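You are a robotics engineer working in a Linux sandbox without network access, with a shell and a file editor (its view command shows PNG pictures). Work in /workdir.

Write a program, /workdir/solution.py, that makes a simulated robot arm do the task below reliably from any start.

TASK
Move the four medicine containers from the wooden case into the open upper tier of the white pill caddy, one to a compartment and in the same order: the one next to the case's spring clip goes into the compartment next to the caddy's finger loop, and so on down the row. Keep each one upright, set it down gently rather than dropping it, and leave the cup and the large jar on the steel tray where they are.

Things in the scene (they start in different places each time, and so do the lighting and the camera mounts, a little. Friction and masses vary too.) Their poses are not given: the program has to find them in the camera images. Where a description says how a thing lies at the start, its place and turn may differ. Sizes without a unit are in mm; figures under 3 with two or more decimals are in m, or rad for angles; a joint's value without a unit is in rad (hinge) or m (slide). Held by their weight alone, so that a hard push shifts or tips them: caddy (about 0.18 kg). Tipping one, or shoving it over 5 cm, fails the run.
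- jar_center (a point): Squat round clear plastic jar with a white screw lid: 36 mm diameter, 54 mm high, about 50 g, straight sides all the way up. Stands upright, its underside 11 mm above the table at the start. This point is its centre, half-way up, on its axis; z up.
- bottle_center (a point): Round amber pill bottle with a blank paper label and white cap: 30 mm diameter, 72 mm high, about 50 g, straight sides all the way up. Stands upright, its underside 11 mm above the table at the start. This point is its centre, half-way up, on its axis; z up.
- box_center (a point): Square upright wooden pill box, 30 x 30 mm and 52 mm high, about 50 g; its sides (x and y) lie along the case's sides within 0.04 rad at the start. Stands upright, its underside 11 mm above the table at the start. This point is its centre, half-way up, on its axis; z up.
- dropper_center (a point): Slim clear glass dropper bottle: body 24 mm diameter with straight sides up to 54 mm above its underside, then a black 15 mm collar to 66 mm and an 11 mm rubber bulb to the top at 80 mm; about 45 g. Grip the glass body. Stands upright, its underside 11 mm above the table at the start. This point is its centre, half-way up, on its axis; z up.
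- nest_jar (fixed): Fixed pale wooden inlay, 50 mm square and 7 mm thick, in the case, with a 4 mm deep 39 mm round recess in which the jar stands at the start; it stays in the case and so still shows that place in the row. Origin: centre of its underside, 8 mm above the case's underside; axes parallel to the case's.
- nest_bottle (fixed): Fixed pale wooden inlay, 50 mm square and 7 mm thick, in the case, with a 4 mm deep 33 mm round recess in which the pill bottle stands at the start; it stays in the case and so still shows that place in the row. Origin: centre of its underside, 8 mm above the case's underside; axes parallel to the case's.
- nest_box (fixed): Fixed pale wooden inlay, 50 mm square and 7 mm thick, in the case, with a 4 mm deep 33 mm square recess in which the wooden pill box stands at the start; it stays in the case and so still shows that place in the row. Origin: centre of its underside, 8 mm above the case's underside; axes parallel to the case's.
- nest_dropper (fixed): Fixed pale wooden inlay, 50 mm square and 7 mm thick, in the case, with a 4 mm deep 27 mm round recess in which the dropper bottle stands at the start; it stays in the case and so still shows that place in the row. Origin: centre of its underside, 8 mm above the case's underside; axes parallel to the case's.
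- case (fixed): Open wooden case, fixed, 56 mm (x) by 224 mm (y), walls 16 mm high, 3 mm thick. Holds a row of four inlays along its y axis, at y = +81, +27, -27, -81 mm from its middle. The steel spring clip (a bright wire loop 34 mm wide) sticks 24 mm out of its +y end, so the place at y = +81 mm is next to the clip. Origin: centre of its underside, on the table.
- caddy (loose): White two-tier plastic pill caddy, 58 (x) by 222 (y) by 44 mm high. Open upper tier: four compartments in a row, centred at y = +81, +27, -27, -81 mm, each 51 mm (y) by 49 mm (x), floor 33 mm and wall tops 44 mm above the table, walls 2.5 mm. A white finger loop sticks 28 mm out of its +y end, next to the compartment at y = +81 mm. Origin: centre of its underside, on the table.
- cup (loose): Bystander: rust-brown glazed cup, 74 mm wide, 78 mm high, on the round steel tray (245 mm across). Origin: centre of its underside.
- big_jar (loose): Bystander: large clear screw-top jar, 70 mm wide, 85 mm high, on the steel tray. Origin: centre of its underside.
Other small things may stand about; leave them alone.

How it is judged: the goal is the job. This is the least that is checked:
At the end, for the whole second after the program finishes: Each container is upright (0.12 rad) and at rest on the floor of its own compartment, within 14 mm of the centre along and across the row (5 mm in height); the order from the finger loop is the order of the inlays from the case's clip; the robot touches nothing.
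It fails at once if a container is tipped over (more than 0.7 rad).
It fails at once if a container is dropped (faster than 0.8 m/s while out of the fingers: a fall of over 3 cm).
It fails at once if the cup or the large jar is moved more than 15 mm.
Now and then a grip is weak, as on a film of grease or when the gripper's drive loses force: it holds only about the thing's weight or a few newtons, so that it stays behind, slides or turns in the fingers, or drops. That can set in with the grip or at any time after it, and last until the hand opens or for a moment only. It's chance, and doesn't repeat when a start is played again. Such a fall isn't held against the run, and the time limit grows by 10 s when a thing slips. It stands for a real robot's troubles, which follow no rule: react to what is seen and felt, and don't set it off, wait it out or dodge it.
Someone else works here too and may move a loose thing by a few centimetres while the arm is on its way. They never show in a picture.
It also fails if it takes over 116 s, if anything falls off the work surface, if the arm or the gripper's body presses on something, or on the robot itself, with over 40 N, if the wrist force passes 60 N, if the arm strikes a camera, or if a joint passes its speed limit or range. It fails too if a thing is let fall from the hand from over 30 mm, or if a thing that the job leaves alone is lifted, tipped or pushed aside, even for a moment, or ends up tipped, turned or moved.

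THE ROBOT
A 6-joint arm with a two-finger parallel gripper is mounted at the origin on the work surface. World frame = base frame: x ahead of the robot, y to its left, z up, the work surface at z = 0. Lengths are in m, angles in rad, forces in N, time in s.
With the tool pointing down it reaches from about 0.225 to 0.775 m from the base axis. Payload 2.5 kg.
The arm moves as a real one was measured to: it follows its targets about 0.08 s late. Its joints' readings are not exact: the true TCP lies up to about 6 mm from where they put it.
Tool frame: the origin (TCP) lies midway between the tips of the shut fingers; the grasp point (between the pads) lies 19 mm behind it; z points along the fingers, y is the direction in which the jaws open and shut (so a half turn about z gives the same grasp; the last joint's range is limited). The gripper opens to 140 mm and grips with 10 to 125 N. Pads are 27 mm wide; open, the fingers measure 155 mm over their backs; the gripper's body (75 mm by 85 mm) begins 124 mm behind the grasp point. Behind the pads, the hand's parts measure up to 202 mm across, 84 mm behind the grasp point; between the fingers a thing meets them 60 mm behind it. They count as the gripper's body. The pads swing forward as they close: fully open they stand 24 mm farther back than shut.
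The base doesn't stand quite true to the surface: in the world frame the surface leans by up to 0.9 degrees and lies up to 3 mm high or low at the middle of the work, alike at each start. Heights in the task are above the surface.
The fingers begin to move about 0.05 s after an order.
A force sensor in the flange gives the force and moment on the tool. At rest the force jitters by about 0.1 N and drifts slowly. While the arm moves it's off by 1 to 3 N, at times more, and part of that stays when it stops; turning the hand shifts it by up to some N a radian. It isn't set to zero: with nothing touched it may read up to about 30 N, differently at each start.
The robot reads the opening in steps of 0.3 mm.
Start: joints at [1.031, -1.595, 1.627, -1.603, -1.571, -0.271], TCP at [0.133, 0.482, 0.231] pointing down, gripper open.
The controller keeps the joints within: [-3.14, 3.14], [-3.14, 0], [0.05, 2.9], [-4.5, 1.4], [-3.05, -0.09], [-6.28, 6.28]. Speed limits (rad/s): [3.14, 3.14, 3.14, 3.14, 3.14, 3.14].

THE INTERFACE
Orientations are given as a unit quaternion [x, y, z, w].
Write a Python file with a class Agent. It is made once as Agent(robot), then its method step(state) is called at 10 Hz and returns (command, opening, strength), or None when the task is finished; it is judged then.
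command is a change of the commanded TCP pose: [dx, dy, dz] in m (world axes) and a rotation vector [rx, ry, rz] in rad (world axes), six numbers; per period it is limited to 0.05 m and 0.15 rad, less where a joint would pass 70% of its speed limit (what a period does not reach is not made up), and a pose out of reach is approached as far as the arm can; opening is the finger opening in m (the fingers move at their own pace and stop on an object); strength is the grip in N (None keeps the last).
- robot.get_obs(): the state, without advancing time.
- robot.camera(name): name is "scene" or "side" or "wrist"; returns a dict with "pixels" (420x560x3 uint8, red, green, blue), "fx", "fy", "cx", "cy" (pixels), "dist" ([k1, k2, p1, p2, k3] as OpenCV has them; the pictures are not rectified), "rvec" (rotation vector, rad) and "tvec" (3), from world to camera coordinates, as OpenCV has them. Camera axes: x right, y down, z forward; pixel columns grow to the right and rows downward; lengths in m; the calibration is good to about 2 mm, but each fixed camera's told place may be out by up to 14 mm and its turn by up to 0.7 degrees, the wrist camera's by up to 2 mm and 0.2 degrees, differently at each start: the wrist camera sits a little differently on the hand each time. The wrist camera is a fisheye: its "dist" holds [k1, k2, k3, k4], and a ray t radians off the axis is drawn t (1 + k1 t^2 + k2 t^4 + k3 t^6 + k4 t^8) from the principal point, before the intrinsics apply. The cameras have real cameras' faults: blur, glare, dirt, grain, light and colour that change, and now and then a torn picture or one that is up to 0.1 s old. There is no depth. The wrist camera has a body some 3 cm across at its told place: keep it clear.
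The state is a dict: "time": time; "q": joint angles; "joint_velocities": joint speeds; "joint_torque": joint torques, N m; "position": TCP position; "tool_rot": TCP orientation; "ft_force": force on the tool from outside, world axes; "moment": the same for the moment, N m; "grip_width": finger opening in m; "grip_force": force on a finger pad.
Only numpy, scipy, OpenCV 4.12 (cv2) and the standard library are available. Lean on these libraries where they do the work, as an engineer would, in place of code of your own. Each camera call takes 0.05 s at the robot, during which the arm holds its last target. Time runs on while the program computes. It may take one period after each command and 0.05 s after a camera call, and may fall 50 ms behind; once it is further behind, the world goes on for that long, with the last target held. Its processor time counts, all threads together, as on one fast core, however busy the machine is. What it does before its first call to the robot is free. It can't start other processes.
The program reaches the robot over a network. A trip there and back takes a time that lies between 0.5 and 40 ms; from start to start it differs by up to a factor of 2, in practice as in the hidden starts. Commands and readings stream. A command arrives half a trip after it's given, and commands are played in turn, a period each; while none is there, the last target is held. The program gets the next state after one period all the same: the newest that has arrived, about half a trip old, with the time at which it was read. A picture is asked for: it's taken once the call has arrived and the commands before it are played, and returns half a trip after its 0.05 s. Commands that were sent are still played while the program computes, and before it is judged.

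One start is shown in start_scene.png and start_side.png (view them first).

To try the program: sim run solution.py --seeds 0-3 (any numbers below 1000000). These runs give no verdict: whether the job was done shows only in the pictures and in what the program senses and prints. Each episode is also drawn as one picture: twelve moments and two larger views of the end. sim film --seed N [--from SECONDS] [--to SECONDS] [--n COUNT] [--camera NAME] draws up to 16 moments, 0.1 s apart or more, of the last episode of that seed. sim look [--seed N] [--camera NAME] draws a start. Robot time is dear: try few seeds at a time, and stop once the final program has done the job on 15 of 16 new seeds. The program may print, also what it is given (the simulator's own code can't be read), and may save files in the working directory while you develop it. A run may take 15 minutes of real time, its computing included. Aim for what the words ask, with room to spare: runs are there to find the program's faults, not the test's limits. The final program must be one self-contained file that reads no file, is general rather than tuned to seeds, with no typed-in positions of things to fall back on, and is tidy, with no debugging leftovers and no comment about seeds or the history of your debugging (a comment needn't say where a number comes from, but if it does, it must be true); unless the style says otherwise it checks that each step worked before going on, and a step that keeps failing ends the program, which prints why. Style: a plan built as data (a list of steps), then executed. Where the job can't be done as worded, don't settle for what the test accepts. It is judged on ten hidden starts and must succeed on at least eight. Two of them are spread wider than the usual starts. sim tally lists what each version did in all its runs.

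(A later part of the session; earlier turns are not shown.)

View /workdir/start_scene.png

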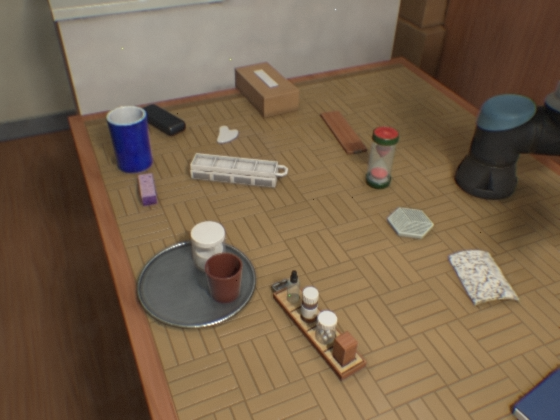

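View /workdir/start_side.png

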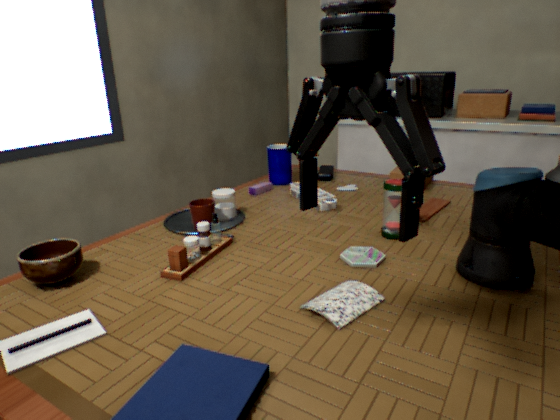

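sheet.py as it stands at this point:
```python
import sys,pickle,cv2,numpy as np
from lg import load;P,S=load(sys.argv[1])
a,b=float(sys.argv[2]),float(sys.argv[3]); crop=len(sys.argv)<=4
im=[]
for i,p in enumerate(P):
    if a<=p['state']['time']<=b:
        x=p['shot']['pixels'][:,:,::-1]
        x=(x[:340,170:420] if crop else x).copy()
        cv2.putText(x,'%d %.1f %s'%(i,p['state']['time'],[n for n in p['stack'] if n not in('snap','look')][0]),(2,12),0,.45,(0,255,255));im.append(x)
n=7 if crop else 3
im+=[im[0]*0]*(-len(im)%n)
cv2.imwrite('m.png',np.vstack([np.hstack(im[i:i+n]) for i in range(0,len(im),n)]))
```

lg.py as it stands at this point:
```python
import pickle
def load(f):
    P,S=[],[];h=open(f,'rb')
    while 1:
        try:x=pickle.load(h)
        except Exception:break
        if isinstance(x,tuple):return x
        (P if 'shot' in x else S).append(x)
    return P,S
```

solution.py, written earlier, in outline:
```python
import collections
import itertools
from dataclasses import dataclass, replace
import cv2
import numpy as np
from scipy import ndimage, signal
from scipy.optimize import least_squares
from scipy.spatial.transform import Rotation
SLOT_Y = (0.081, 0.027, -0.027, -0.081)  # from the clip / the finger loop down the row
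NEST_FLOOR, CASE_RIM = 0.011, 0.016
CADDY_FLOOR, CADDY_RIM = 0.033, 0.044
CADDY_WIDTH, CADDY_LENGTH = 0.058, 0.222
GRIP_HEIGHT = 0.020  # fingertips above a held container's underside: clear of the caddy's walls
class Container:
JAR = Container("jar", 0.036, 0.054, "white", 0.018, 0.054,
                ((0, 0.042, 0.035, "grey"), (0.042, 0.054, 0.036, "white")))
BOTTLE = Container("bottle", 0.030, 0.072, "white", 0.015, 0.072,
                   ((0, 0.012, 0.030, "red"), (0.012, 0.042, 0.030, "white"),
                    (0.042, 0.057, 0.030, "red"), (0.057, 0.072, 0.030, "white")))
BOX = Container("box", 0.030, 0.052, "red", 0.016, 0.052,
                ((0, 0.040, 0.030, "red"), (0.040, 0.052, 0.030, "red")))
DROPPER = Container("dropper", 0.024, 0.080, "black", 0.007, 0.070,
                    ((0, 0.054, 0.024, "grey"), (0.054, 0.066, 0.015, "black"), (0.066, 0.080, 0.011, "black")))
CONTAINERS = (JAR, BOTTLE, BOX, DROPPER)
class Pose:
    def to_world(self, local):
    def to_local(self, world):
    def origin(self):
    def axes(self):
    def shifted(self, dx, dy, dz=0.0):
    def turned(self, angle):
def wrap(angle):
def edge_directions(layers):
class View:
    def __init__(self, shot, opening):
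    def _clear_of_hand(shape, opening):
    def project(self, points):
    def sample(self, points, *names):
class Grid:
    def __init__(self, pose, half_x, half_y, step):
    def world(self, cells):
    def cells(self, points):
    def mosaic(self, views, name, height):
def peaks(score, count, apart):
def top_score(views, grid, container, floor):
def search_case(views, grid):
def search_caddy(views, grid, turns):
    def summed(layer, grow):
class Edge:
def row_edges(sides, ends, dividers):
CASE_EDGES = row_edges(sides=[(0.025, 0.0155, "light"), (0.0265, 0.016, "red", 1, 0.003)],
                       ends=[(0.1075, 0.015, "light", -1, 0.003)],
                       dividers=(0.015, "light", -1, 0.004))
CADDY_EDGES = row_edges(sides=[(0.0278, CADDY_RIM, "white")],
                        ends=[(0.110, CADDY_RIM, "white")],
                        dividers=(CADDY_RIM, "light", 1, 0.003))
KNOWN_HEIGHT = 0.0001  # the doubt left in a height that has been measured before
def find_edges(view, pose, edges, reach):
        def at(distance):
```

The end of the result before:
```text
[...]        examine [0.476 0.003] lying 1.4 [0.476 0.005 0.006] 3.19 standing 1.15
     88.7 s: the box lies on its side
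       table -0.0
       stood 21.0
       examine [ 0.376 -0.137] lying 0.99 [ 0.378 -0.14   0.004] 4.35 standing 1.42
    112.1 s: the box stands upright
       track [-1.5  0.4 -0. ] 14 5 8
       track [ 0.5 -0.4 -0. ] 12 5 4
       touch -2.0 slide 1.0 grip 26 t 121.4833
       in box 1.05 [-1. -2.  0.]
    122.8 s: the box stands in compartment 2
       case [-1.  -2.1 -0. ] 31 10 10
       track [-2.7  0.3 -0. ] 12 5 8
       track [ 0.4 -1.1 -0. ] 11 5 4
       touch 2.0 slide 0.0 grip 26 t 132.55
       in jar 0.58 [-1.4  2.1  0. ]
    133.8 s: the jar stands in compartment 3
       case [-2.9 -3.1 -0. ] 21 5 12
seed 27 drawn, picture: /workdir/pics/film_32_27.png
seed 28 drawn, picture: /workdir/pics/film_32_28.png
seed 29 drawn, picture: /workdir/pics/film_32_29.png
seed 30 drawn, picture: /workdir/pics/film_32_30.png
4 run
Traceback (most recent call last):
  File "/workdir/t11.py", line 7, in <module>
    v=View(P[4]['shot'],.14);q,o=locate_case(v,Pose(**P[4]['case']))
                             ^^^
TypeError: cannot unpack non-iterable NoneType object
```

```bash
cd /workdir; python3 sheet.py log/217726_28510.pkl 20 26; cp m.png m2.png; python3 sheet.py log/217727_28512.pkl 9 20; cp m.png m3.png;  python3 sheet.py log/217406_25115.pkl 14 66; cp m.png m4.png; python3 sheet.py log/217726_28509.pkl 79 86; python3 -c "
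import cv2,numpy as np
cv2.imwrite('m.png',np.vstack([cv2.imread(f) for f in ('m2.png','m3.png','m4.png','m.png')]))
from lg import load
np.set_printoptions(precision=2,suppress=True)
for f,a,b in(('217727_28512',11.2,14.4),('217726_28509',82.6,84.4),('217726_28509',121.5,124),('217726_28514',34,39)):
  print(f)
  for s in load('log/%s.pkl'%f)[1]:
    if a<s['time']<b: print(round(s['time'],2),round(s['position'][2]*1e3,1),round(s['grip_width']*1e3,1),round(s['grip_force'],1),s['ft_force'])
"
```

View /workdir/m.png

```text
217727_28512
11.22 40.1 22.5 25.5 [-19.13  12.36  -3.17]
11.32 40.0 22.5 25.5 [-19.26  12.59  -3.16]
11.47 40.6 23.9 3.2 [-18.72  12.26  -4.48]
11.57 42.3 23.9 1.6 [-19.69  12.27  -4.22]
11.68 42.4 23.9 1.5 [-19.96  12.71  -4.67]
11.78 42.5 23.9 1.5 [-19.78  12.52  -4.25]
11.88 42.4 23.9 1.5 [-19.64  12.41  -4.23]
11.97 42.4 23.9 1.5 [-19.83  12.56  -4.44]
12.07 42.4 23.9 1.5 [-19.6   12.52  -4.3 ]
12.18 42.4 23.9 1.5 [-19.62  12.49  -4.35]
12.28 42.4 23.9 1.5 [-19.62  12.31  -4.31]
12.38 42.4 23.9 1.5 [-19.92  12.36  -4.4 ]
12.47 42.2 23.9 1.5 [-19.91  12.35  -4.22]
12.57 41.2 23.9 1.6 [-19.68  12.95  -4.1 ]
12.68 40.2 23.9 1.5 [-19.79  12.59  -3.6 ]
12.78 39.2 23.9 1.5 [-19.42  12.39  -3.65]
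12.88 38.2 23.9 1.5 [-19.14  12.6   -4.06]
12.97 37.2 23.9 1.5 [-20.02  12.9   -3.46]
13.07 36.2 23.9 1.5 [-19.84  12.36  -3.73]
13.18 35.2 23.9 1.5 [-19.85  12.3   -3.83]
13.28 34.5 33.9 0.0 [-19.33  12.62  -4.71]
13.38 34.4 43.9 0.0 [-19.32  12.66  -4.24]
13.47 34.4 43.9 0.0 [-19.32  12.57  -4.15]
13.57 35.0 43.9 0.0 [-19.86  12.44  -4.96]
13.68 38.9 43.9 0.0 [-20.8   12.76  -4.85]
13.78 49.6 43.9 0.0 [-19.73  12.17  -5.81]
13.88 68.1 43.9 0.0 [-20.14  12.62  -4.98]
13.97 91.9 43.9 0.0 [-19.14  12.64  -4.42]
14.07 117.0 43.9 0.0 [-18.73  13.71  -4.85]
14.18 138.8 43.9 0.0 [-19.05  11.76  -3.65]
14.28 153.8 43.9 0.0 [-19.49  13.04  -4.  ]
14.38 160.9 43.9 0.0 [-19.83  12.42  -3.66]
217726_28509
82.69 17.5 48.1 0.0 [-7.77 -3.77  5.23]
82.79 11.6 48.1 0.0 [-8.7  -3.96  5.57]
82.89 8.8 48.1 0.0 [-8.58 -3.46  5.08]
82.99 8.1 48.1 0.0 [-8.13 -3.19  6.17]
83.09 8.1 48.1 0.0 [-8.12 -3.03  6.4 ]
83.19 8.1 38.1 0.0 [-8.12 -3.05  6.3 ]
83.29 8.3 28.9 24.9 [-7.95 -3.66  7.35]
83.39 8.3 28.9 24.9 [-7.98 -3.8   7.18]
83.49 8.8 29.5 10.7 [-8.55 -3.81  5.13]
83.59 12.5 29.7 3.5 [-8.1  -3.95  5.27]
83.69 23.0 29.7 2.7 [-8.99 -3.98  4.91]
83.79 41.4 19.2 0.0 [-8.39 -4.44  3.31]
83.89 64.9 0.0 0.0 [-9.02 -3.17  5.21]
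83.99 83.1 0.0 0.0 [-8.77 -4.69  8.12]
84.09 84.3 0.0 0.0 [-8.35 -3.71  5.44]
84.19 85.7 0.0 0.0 [-7.97 -4.16  4.48]
84.29 94.8 0.0 0.0 [-9.25 -3.99  2.81]
84.39 116.3 0.0 0.0 [-8.57 -4.24  5.08]
217726_28509
121.53 36.5 23.9 1.0 [-7.17 -3.79  5.57]
121.62 36.5 23.9 1.0 [-7.07 -3.66  5.89]
121.72 36.5 23.9 1.0 [-7.04 -3.71  5.71]
121.83 36.5 23.9 1.0 [-7.13 -3.79  5.95]
121.92 36.5 23.9 1.0 [-6.9  -3.83  5.89]
122.03 36.5 23.9 1.0 [-7.18 -3.66  6.03]
122.12 36.5 23.9 1.0 [-7.09 -3.87  5.82]
122.22 36.5 23.9 1.0 [-7.01 -3.82  5.8 ]
122.33 36.2 23.9 1.1 [-6.63 -3.69  5.9 ]
122.42 35.3 23.9 1.1 [-5.94 -3.95  5.49]
122.53 34.2 23.9 1.1 [-5.97 -3.84  6.07]
122.62 33.2 23.9 1.1 [-6.68 -4.19  6.38]
122.72 32.2 23.9 1.1 [-6.07 -3.73  6.01]
122.83 31.2 23.9 1.1 [-6.46 -4.1   5.65]
122.92 30.2 23.9 1.1 [-5.87 -3.97  5.59]
123.03 29.2 23.9 1.1 [-6.41 -3.83  5.85]
123.12 28.5 33.9 0.0 [-6.47 -4.15  5.66]
123.22 28.5 43.9 0.0 [-6.52 -4.07  5.54]
123.33 28.5 43.9 0.0 [-6.55 -3.89  5.69]
123.42 29.1 43.9 0.0 [-6.09 -4.41  5.56]
123.53 33.2 43.9 0.0 [-6.84 -3.42  4.03]
123.62 44.5 43.9 0.0 [-8.29 -2.93  2.72]
123.72 64.0 43.9 0.0 [-5.61 -1.92  4.01]
123.83 89.2 43.9 0.0 [-7.3  -3.62  5.25]
123.92 115.5 43.9 0.0 [-7.33 -3.69  6.9 ]
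217726_28514
34.02 23.8 28.1 25.2 [  5.31 -16.59  18.49]
34.12 30.3 28.1 25.2 [  5.29 -15.93  18.71]
34.23 38.4 28.1 25.2 [  5.83 -16.08  16.81]
34.33 45.9 28.1 25.2 [  5.14 -16.34  16.38]
34.42 51.1 28.1 25.2 [  4.87 -16.96  18.11]
34.52 53.6 28.1 25.2 [  5.02 -17.25  17.81]
34.62 54.3 28.1 25.2 [  5.28 -17.33  17.98]
34.73 54.3 28.1 25.2 [  4.71 -17.3   17.51]
34.83 54.3 28.1 25.2 [  4.63 -17.19  17.65]
34.92 54.3 28.1 25.1 [  3.92 -17.64  18.03]
35.02 54.2 29.5 4.5 [  5.16 -17.4   17.87]
35.12 54.2 22.8 0.0 [  4.61 -17.61  18.22]
35.23 54.2 0.0 0.0 [  5.22 -17.05  18.09]
35.33 54.2 0.0 0.0 [  4.5  -16.5   19.29]
35.42 54.1 0.0 0.0 [  4.94 -17.66  18.99]
35.52 54.1 0.0 0.0 [  4.55 -16.44  19.2 ]
35.62 54.0 0.0 0.0 [  4.71 -16.65  19.39]
35.73 53.9 0.0 0.0 [  5.13 -16.82  19.73]
35.83 53.9 0.0 0.0 [  5.5  -15.57  19.02]
35.92 53.8 0.0 0.0 [  3.75 -16.25  20.49]
36.02 53.8 0.0 0.0 [  4.85 -17.85  19.36]
36.12 53.8 0.0 0.0 [  5.41 -17.26  20.33]
36.23 53.9 0.0 0.0 [  4.73 -16.87  20.52]
36.33 53.9 0.0 0.0 [  4.52 -16.71  20.38]
36.42 54.0 0.0 0.0 [  4.75 -16.97  20.03]
36.52 54.0 0.0 0.0 [  5.24 -17.87  19.74]
36.62 54.1 0.0 0.0 [  4.61 -16.39  20.65]
36.73 54.1 0.0 0.0 [  4.82 -16.56  19.89]
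36.83 54.2 0.0 0.0 [  5.71 -16.32  20.33]
36.92 54.2 0.0 0.0 [  5.83 -16.67  19.99]
37.02 54.2 0.0 0.0 [  4.96 -16.68  19.93]
37.12 54.3 0.0 0.0 [  5.74 -16.28  19.94]
37.23 54.3 0.0 0.0 [  5.5  -16.64  19.46]
37.33 54.3 0.0 0.0 [  6.26 -16.18  19.81]
37.42 54.3 0.0 0.0 [  6.36 -16.07  19.77]
37.52 54.3 0.0 0.0 [  6.03 -16.4   20.21]
37.62 54.7 0.0 0.0 [  6.14 -16.59  20.12]
37.73 56.5 0.0 0.0 [  5.87 -16.44  20.11]
37.83 61.5 0.0 0.0 [  5.12 -16.49  19.79]
37.92 70.2 0.0 0.0 [  5.42 -16.77  18.84]
38.02 81.3 0.0 0.0 [  6.56 -16.82  19.94]
38.12 93.0 0.0 0.0 [  5.03 -16.21  20.12]
38.23 103.2 0.0 0.0 [  5.52 -16.56  19.46]
38.33 110.2 0.0 0.0 [  5.57 -15.84  19.98]
38.42 113.5 0.0 0.0 [  5.57 -15.84  20.15]
38.52 114.3 0.0 0.0 [  5.99 -15.84  20.09]
38.62 114.3 0.0 0.0 [  5.72 -16.04  19.97]
38.73 114.2 0.0 0.0 [  5.57 -16.9   19.99]
38.83 114.1 0.0 0.0 [  5.21 -16.25  19.68]
38.92 114.0 0.0 0.0 [  5.35 -16.03  19.58]
```

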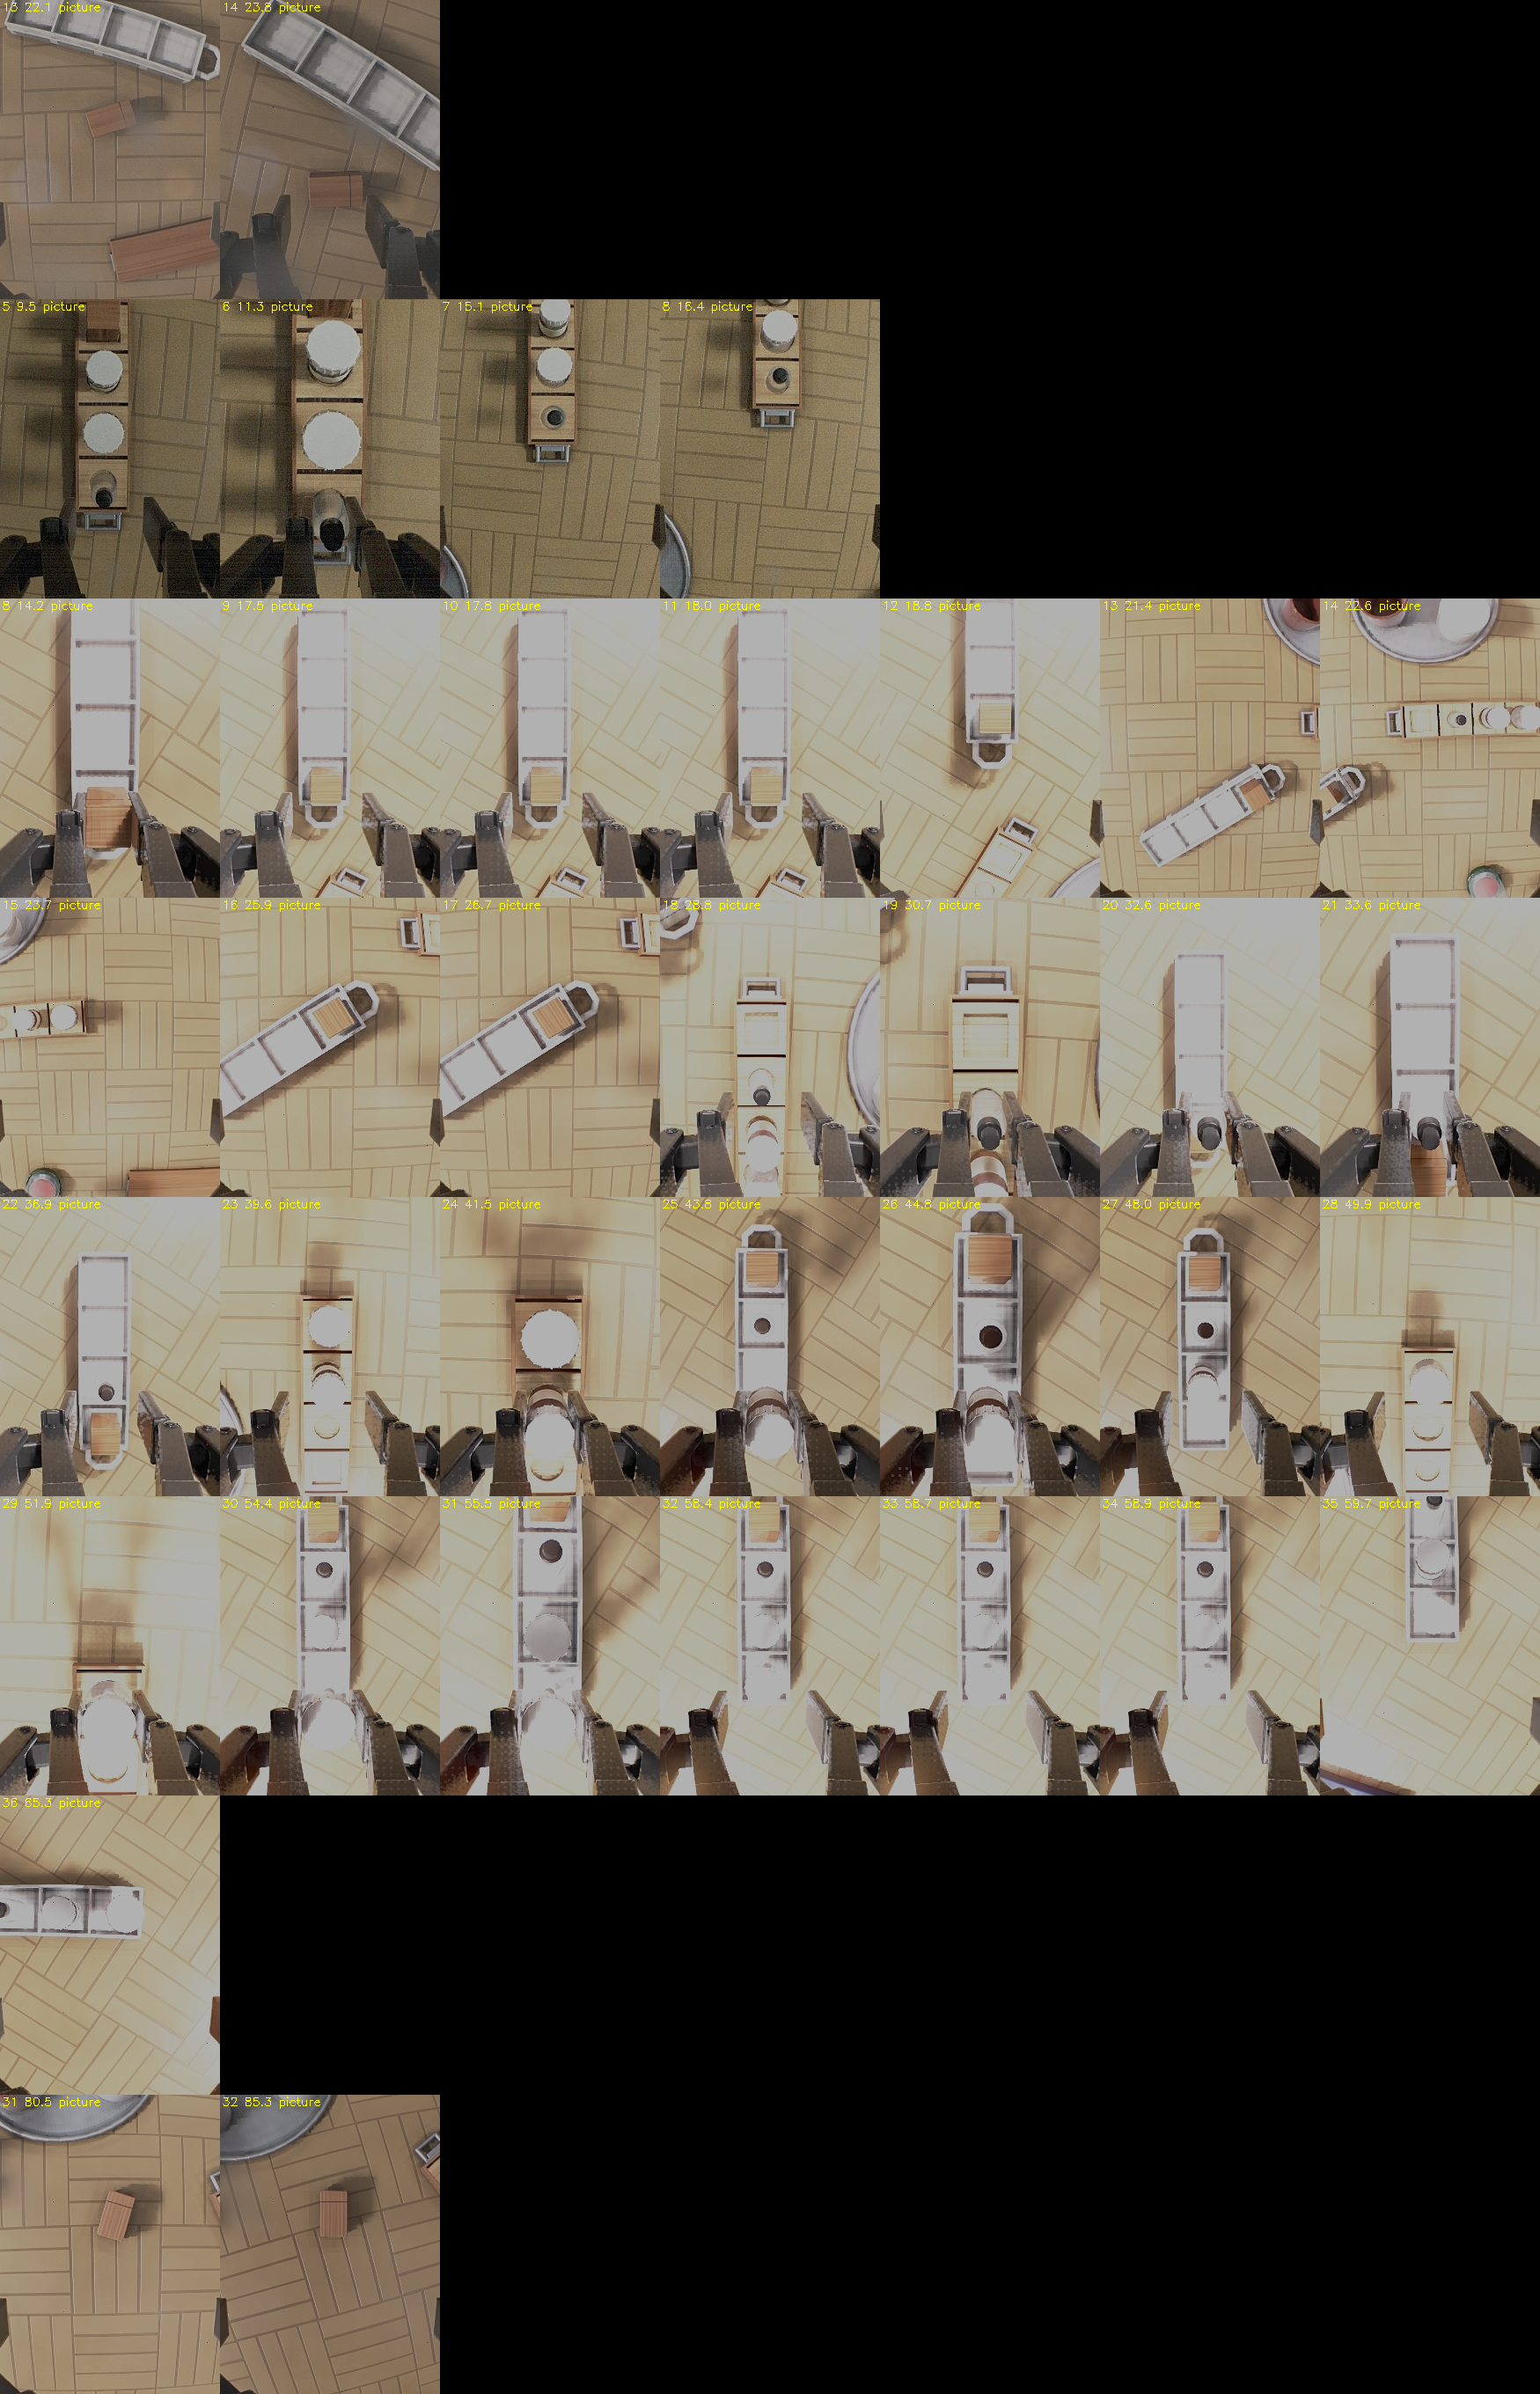

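```bash
cd /workdir; cat > t12.py <<'E'
from lg import load
from solution import *
import glob
np.set_printoptions(precision=1,suppress=True)
def tip(view,tcp,tool,opening):
    offsets = np.arange(-0.008, 0.008, 0.0002);r=[]
    for s in(-1,1):
        lines=[[(0.0135+d,s*(opening/2+y),-0.024) for d in offsets] for y in np.linspace(.001,.005,5)]
        pr=view.sample(tcp+np.array(lines)@tool.T,'light')[0].mean(0)
        r.append(offsets[np.argmax(ndimage.gaussian_filter1d(pr,3,order=1))])
    return np.mean(r)
R=[]
for f in sorted(glob.glob('log/*'))[1:]:
    P=load(f)[0]
    if len(P)<6: continue
    T=lambda p:Rotation.from_quat(p['state']['tool_rot']).as_matrix()
    t=[tip(View(p['shot'],.14),p['state']['position'],T(p),.14) for p in P[:3]]
    A=[];b=[]
    for p in P[4:]:
        w=p['state']['grip_width'];z=p['state']['position'][2]
        if ('inspect_case' in p['stack'] or ('pick' in p['stack'] or 'grip' in p['stack']) and .1<z<.135) and w>.04:
            v=View(p['shot'],w);v.centre-=p['err']*T(p)[:,1]
            q,a,e,c=fit_edges(v,Pose(**P[-1]['case']),CASE_EDGES,(.008,.004,.002),KNOWN_HEIGHT)
            if a>15 and c>3:
                for k in(0,1): A.append([k==0,k==1,T(p)[k,0],T(p)[k,1]]);b.append(q.origin()[k])
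    x=np.linalg.lstsq(np.array(A,float),b,rcond=None)[0];print(f,np.array(t)*1e3,x[2:]*1e3,len(b)//2);R.append([np.median(t),x[2]])
R=np.array(R)*1e3;print(np.polyfit(*R.T,1),np.mean(R[:,1]-R[:,0]),np.std(R[:,1]-R[:,0]),np.std(R[:,1]))
E
python3 t12.py
```

```text
log/215659_15631.pkl [ 0.2 -0.   0.1] [ 1.  -0.9] 5
log/215659_15632.pkl [0.1 0.1 0.1] [ 0.9 -0.6] 4
log/215659_15634.pkl [-0.4 -0.3 -0.3] [-0.1 -1.2] 6
log/215660_15635.pkl [-0.7 -0.6 -0.6] [-0.5 -1.1] 5
log/215950_26696.pkl [-1.3 -1.4 -1.3] [-0.2  0.5] 5
log/215950_26699.pkl [-0.1 -0.1 -0.1] [1.1 0.9] 5
log/215951_26695.pkl [-1.5 -1.4 -1.3] [0.6 0.3] 3
log/215951_26697.pkl [1.1 1.  1.1] [ 1.8 -1.3] 2
log/216001_30028.pkl [-0. -0. -0.] [-0.2  0.2] 6
log/216021_31694.pkl [0.8 0.7 0.7] [ 1.  -0.8] 5
log/216069_3313.pkl [-0.  -0.1 -0. ] [-0.2 -1.4] 3
log/216069_3345.pkl [-0.8 -0.8 -0.9] [-0.3 -0.5] 4
log/216582_13222.pkl [1.9 3.2 1.8] [2.7 0.2] 5
log/216583_13223.pkl [-0.8 -0.9 -0.8] [ 0.6 -0.1] 5
log/216583_13226.pkl [-1.4 -1.4 -1.4] [-0.7  0.9] 5
log/217406_25115.pkl [1.9 3.2 1.9] [3.4 0.3] 5
log/217726_28509.pkl [0.7 0.6 0.7] [ 1.1 -1.3] 7
log/217726_28510.pkl [1.7 1.6 1.6] [ 2.4 -2.3] 2
log/217726_28514.pkl [-0.7 -0.9 -0.6] [1.1 0.6] 5
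log/217727_28512.pkl [-1.  -1.2 -1.1] [-0.9 -2.3] 2
[1.  0.7] 0.749718459648555 0.601643125623217 1.1528867703545502
```

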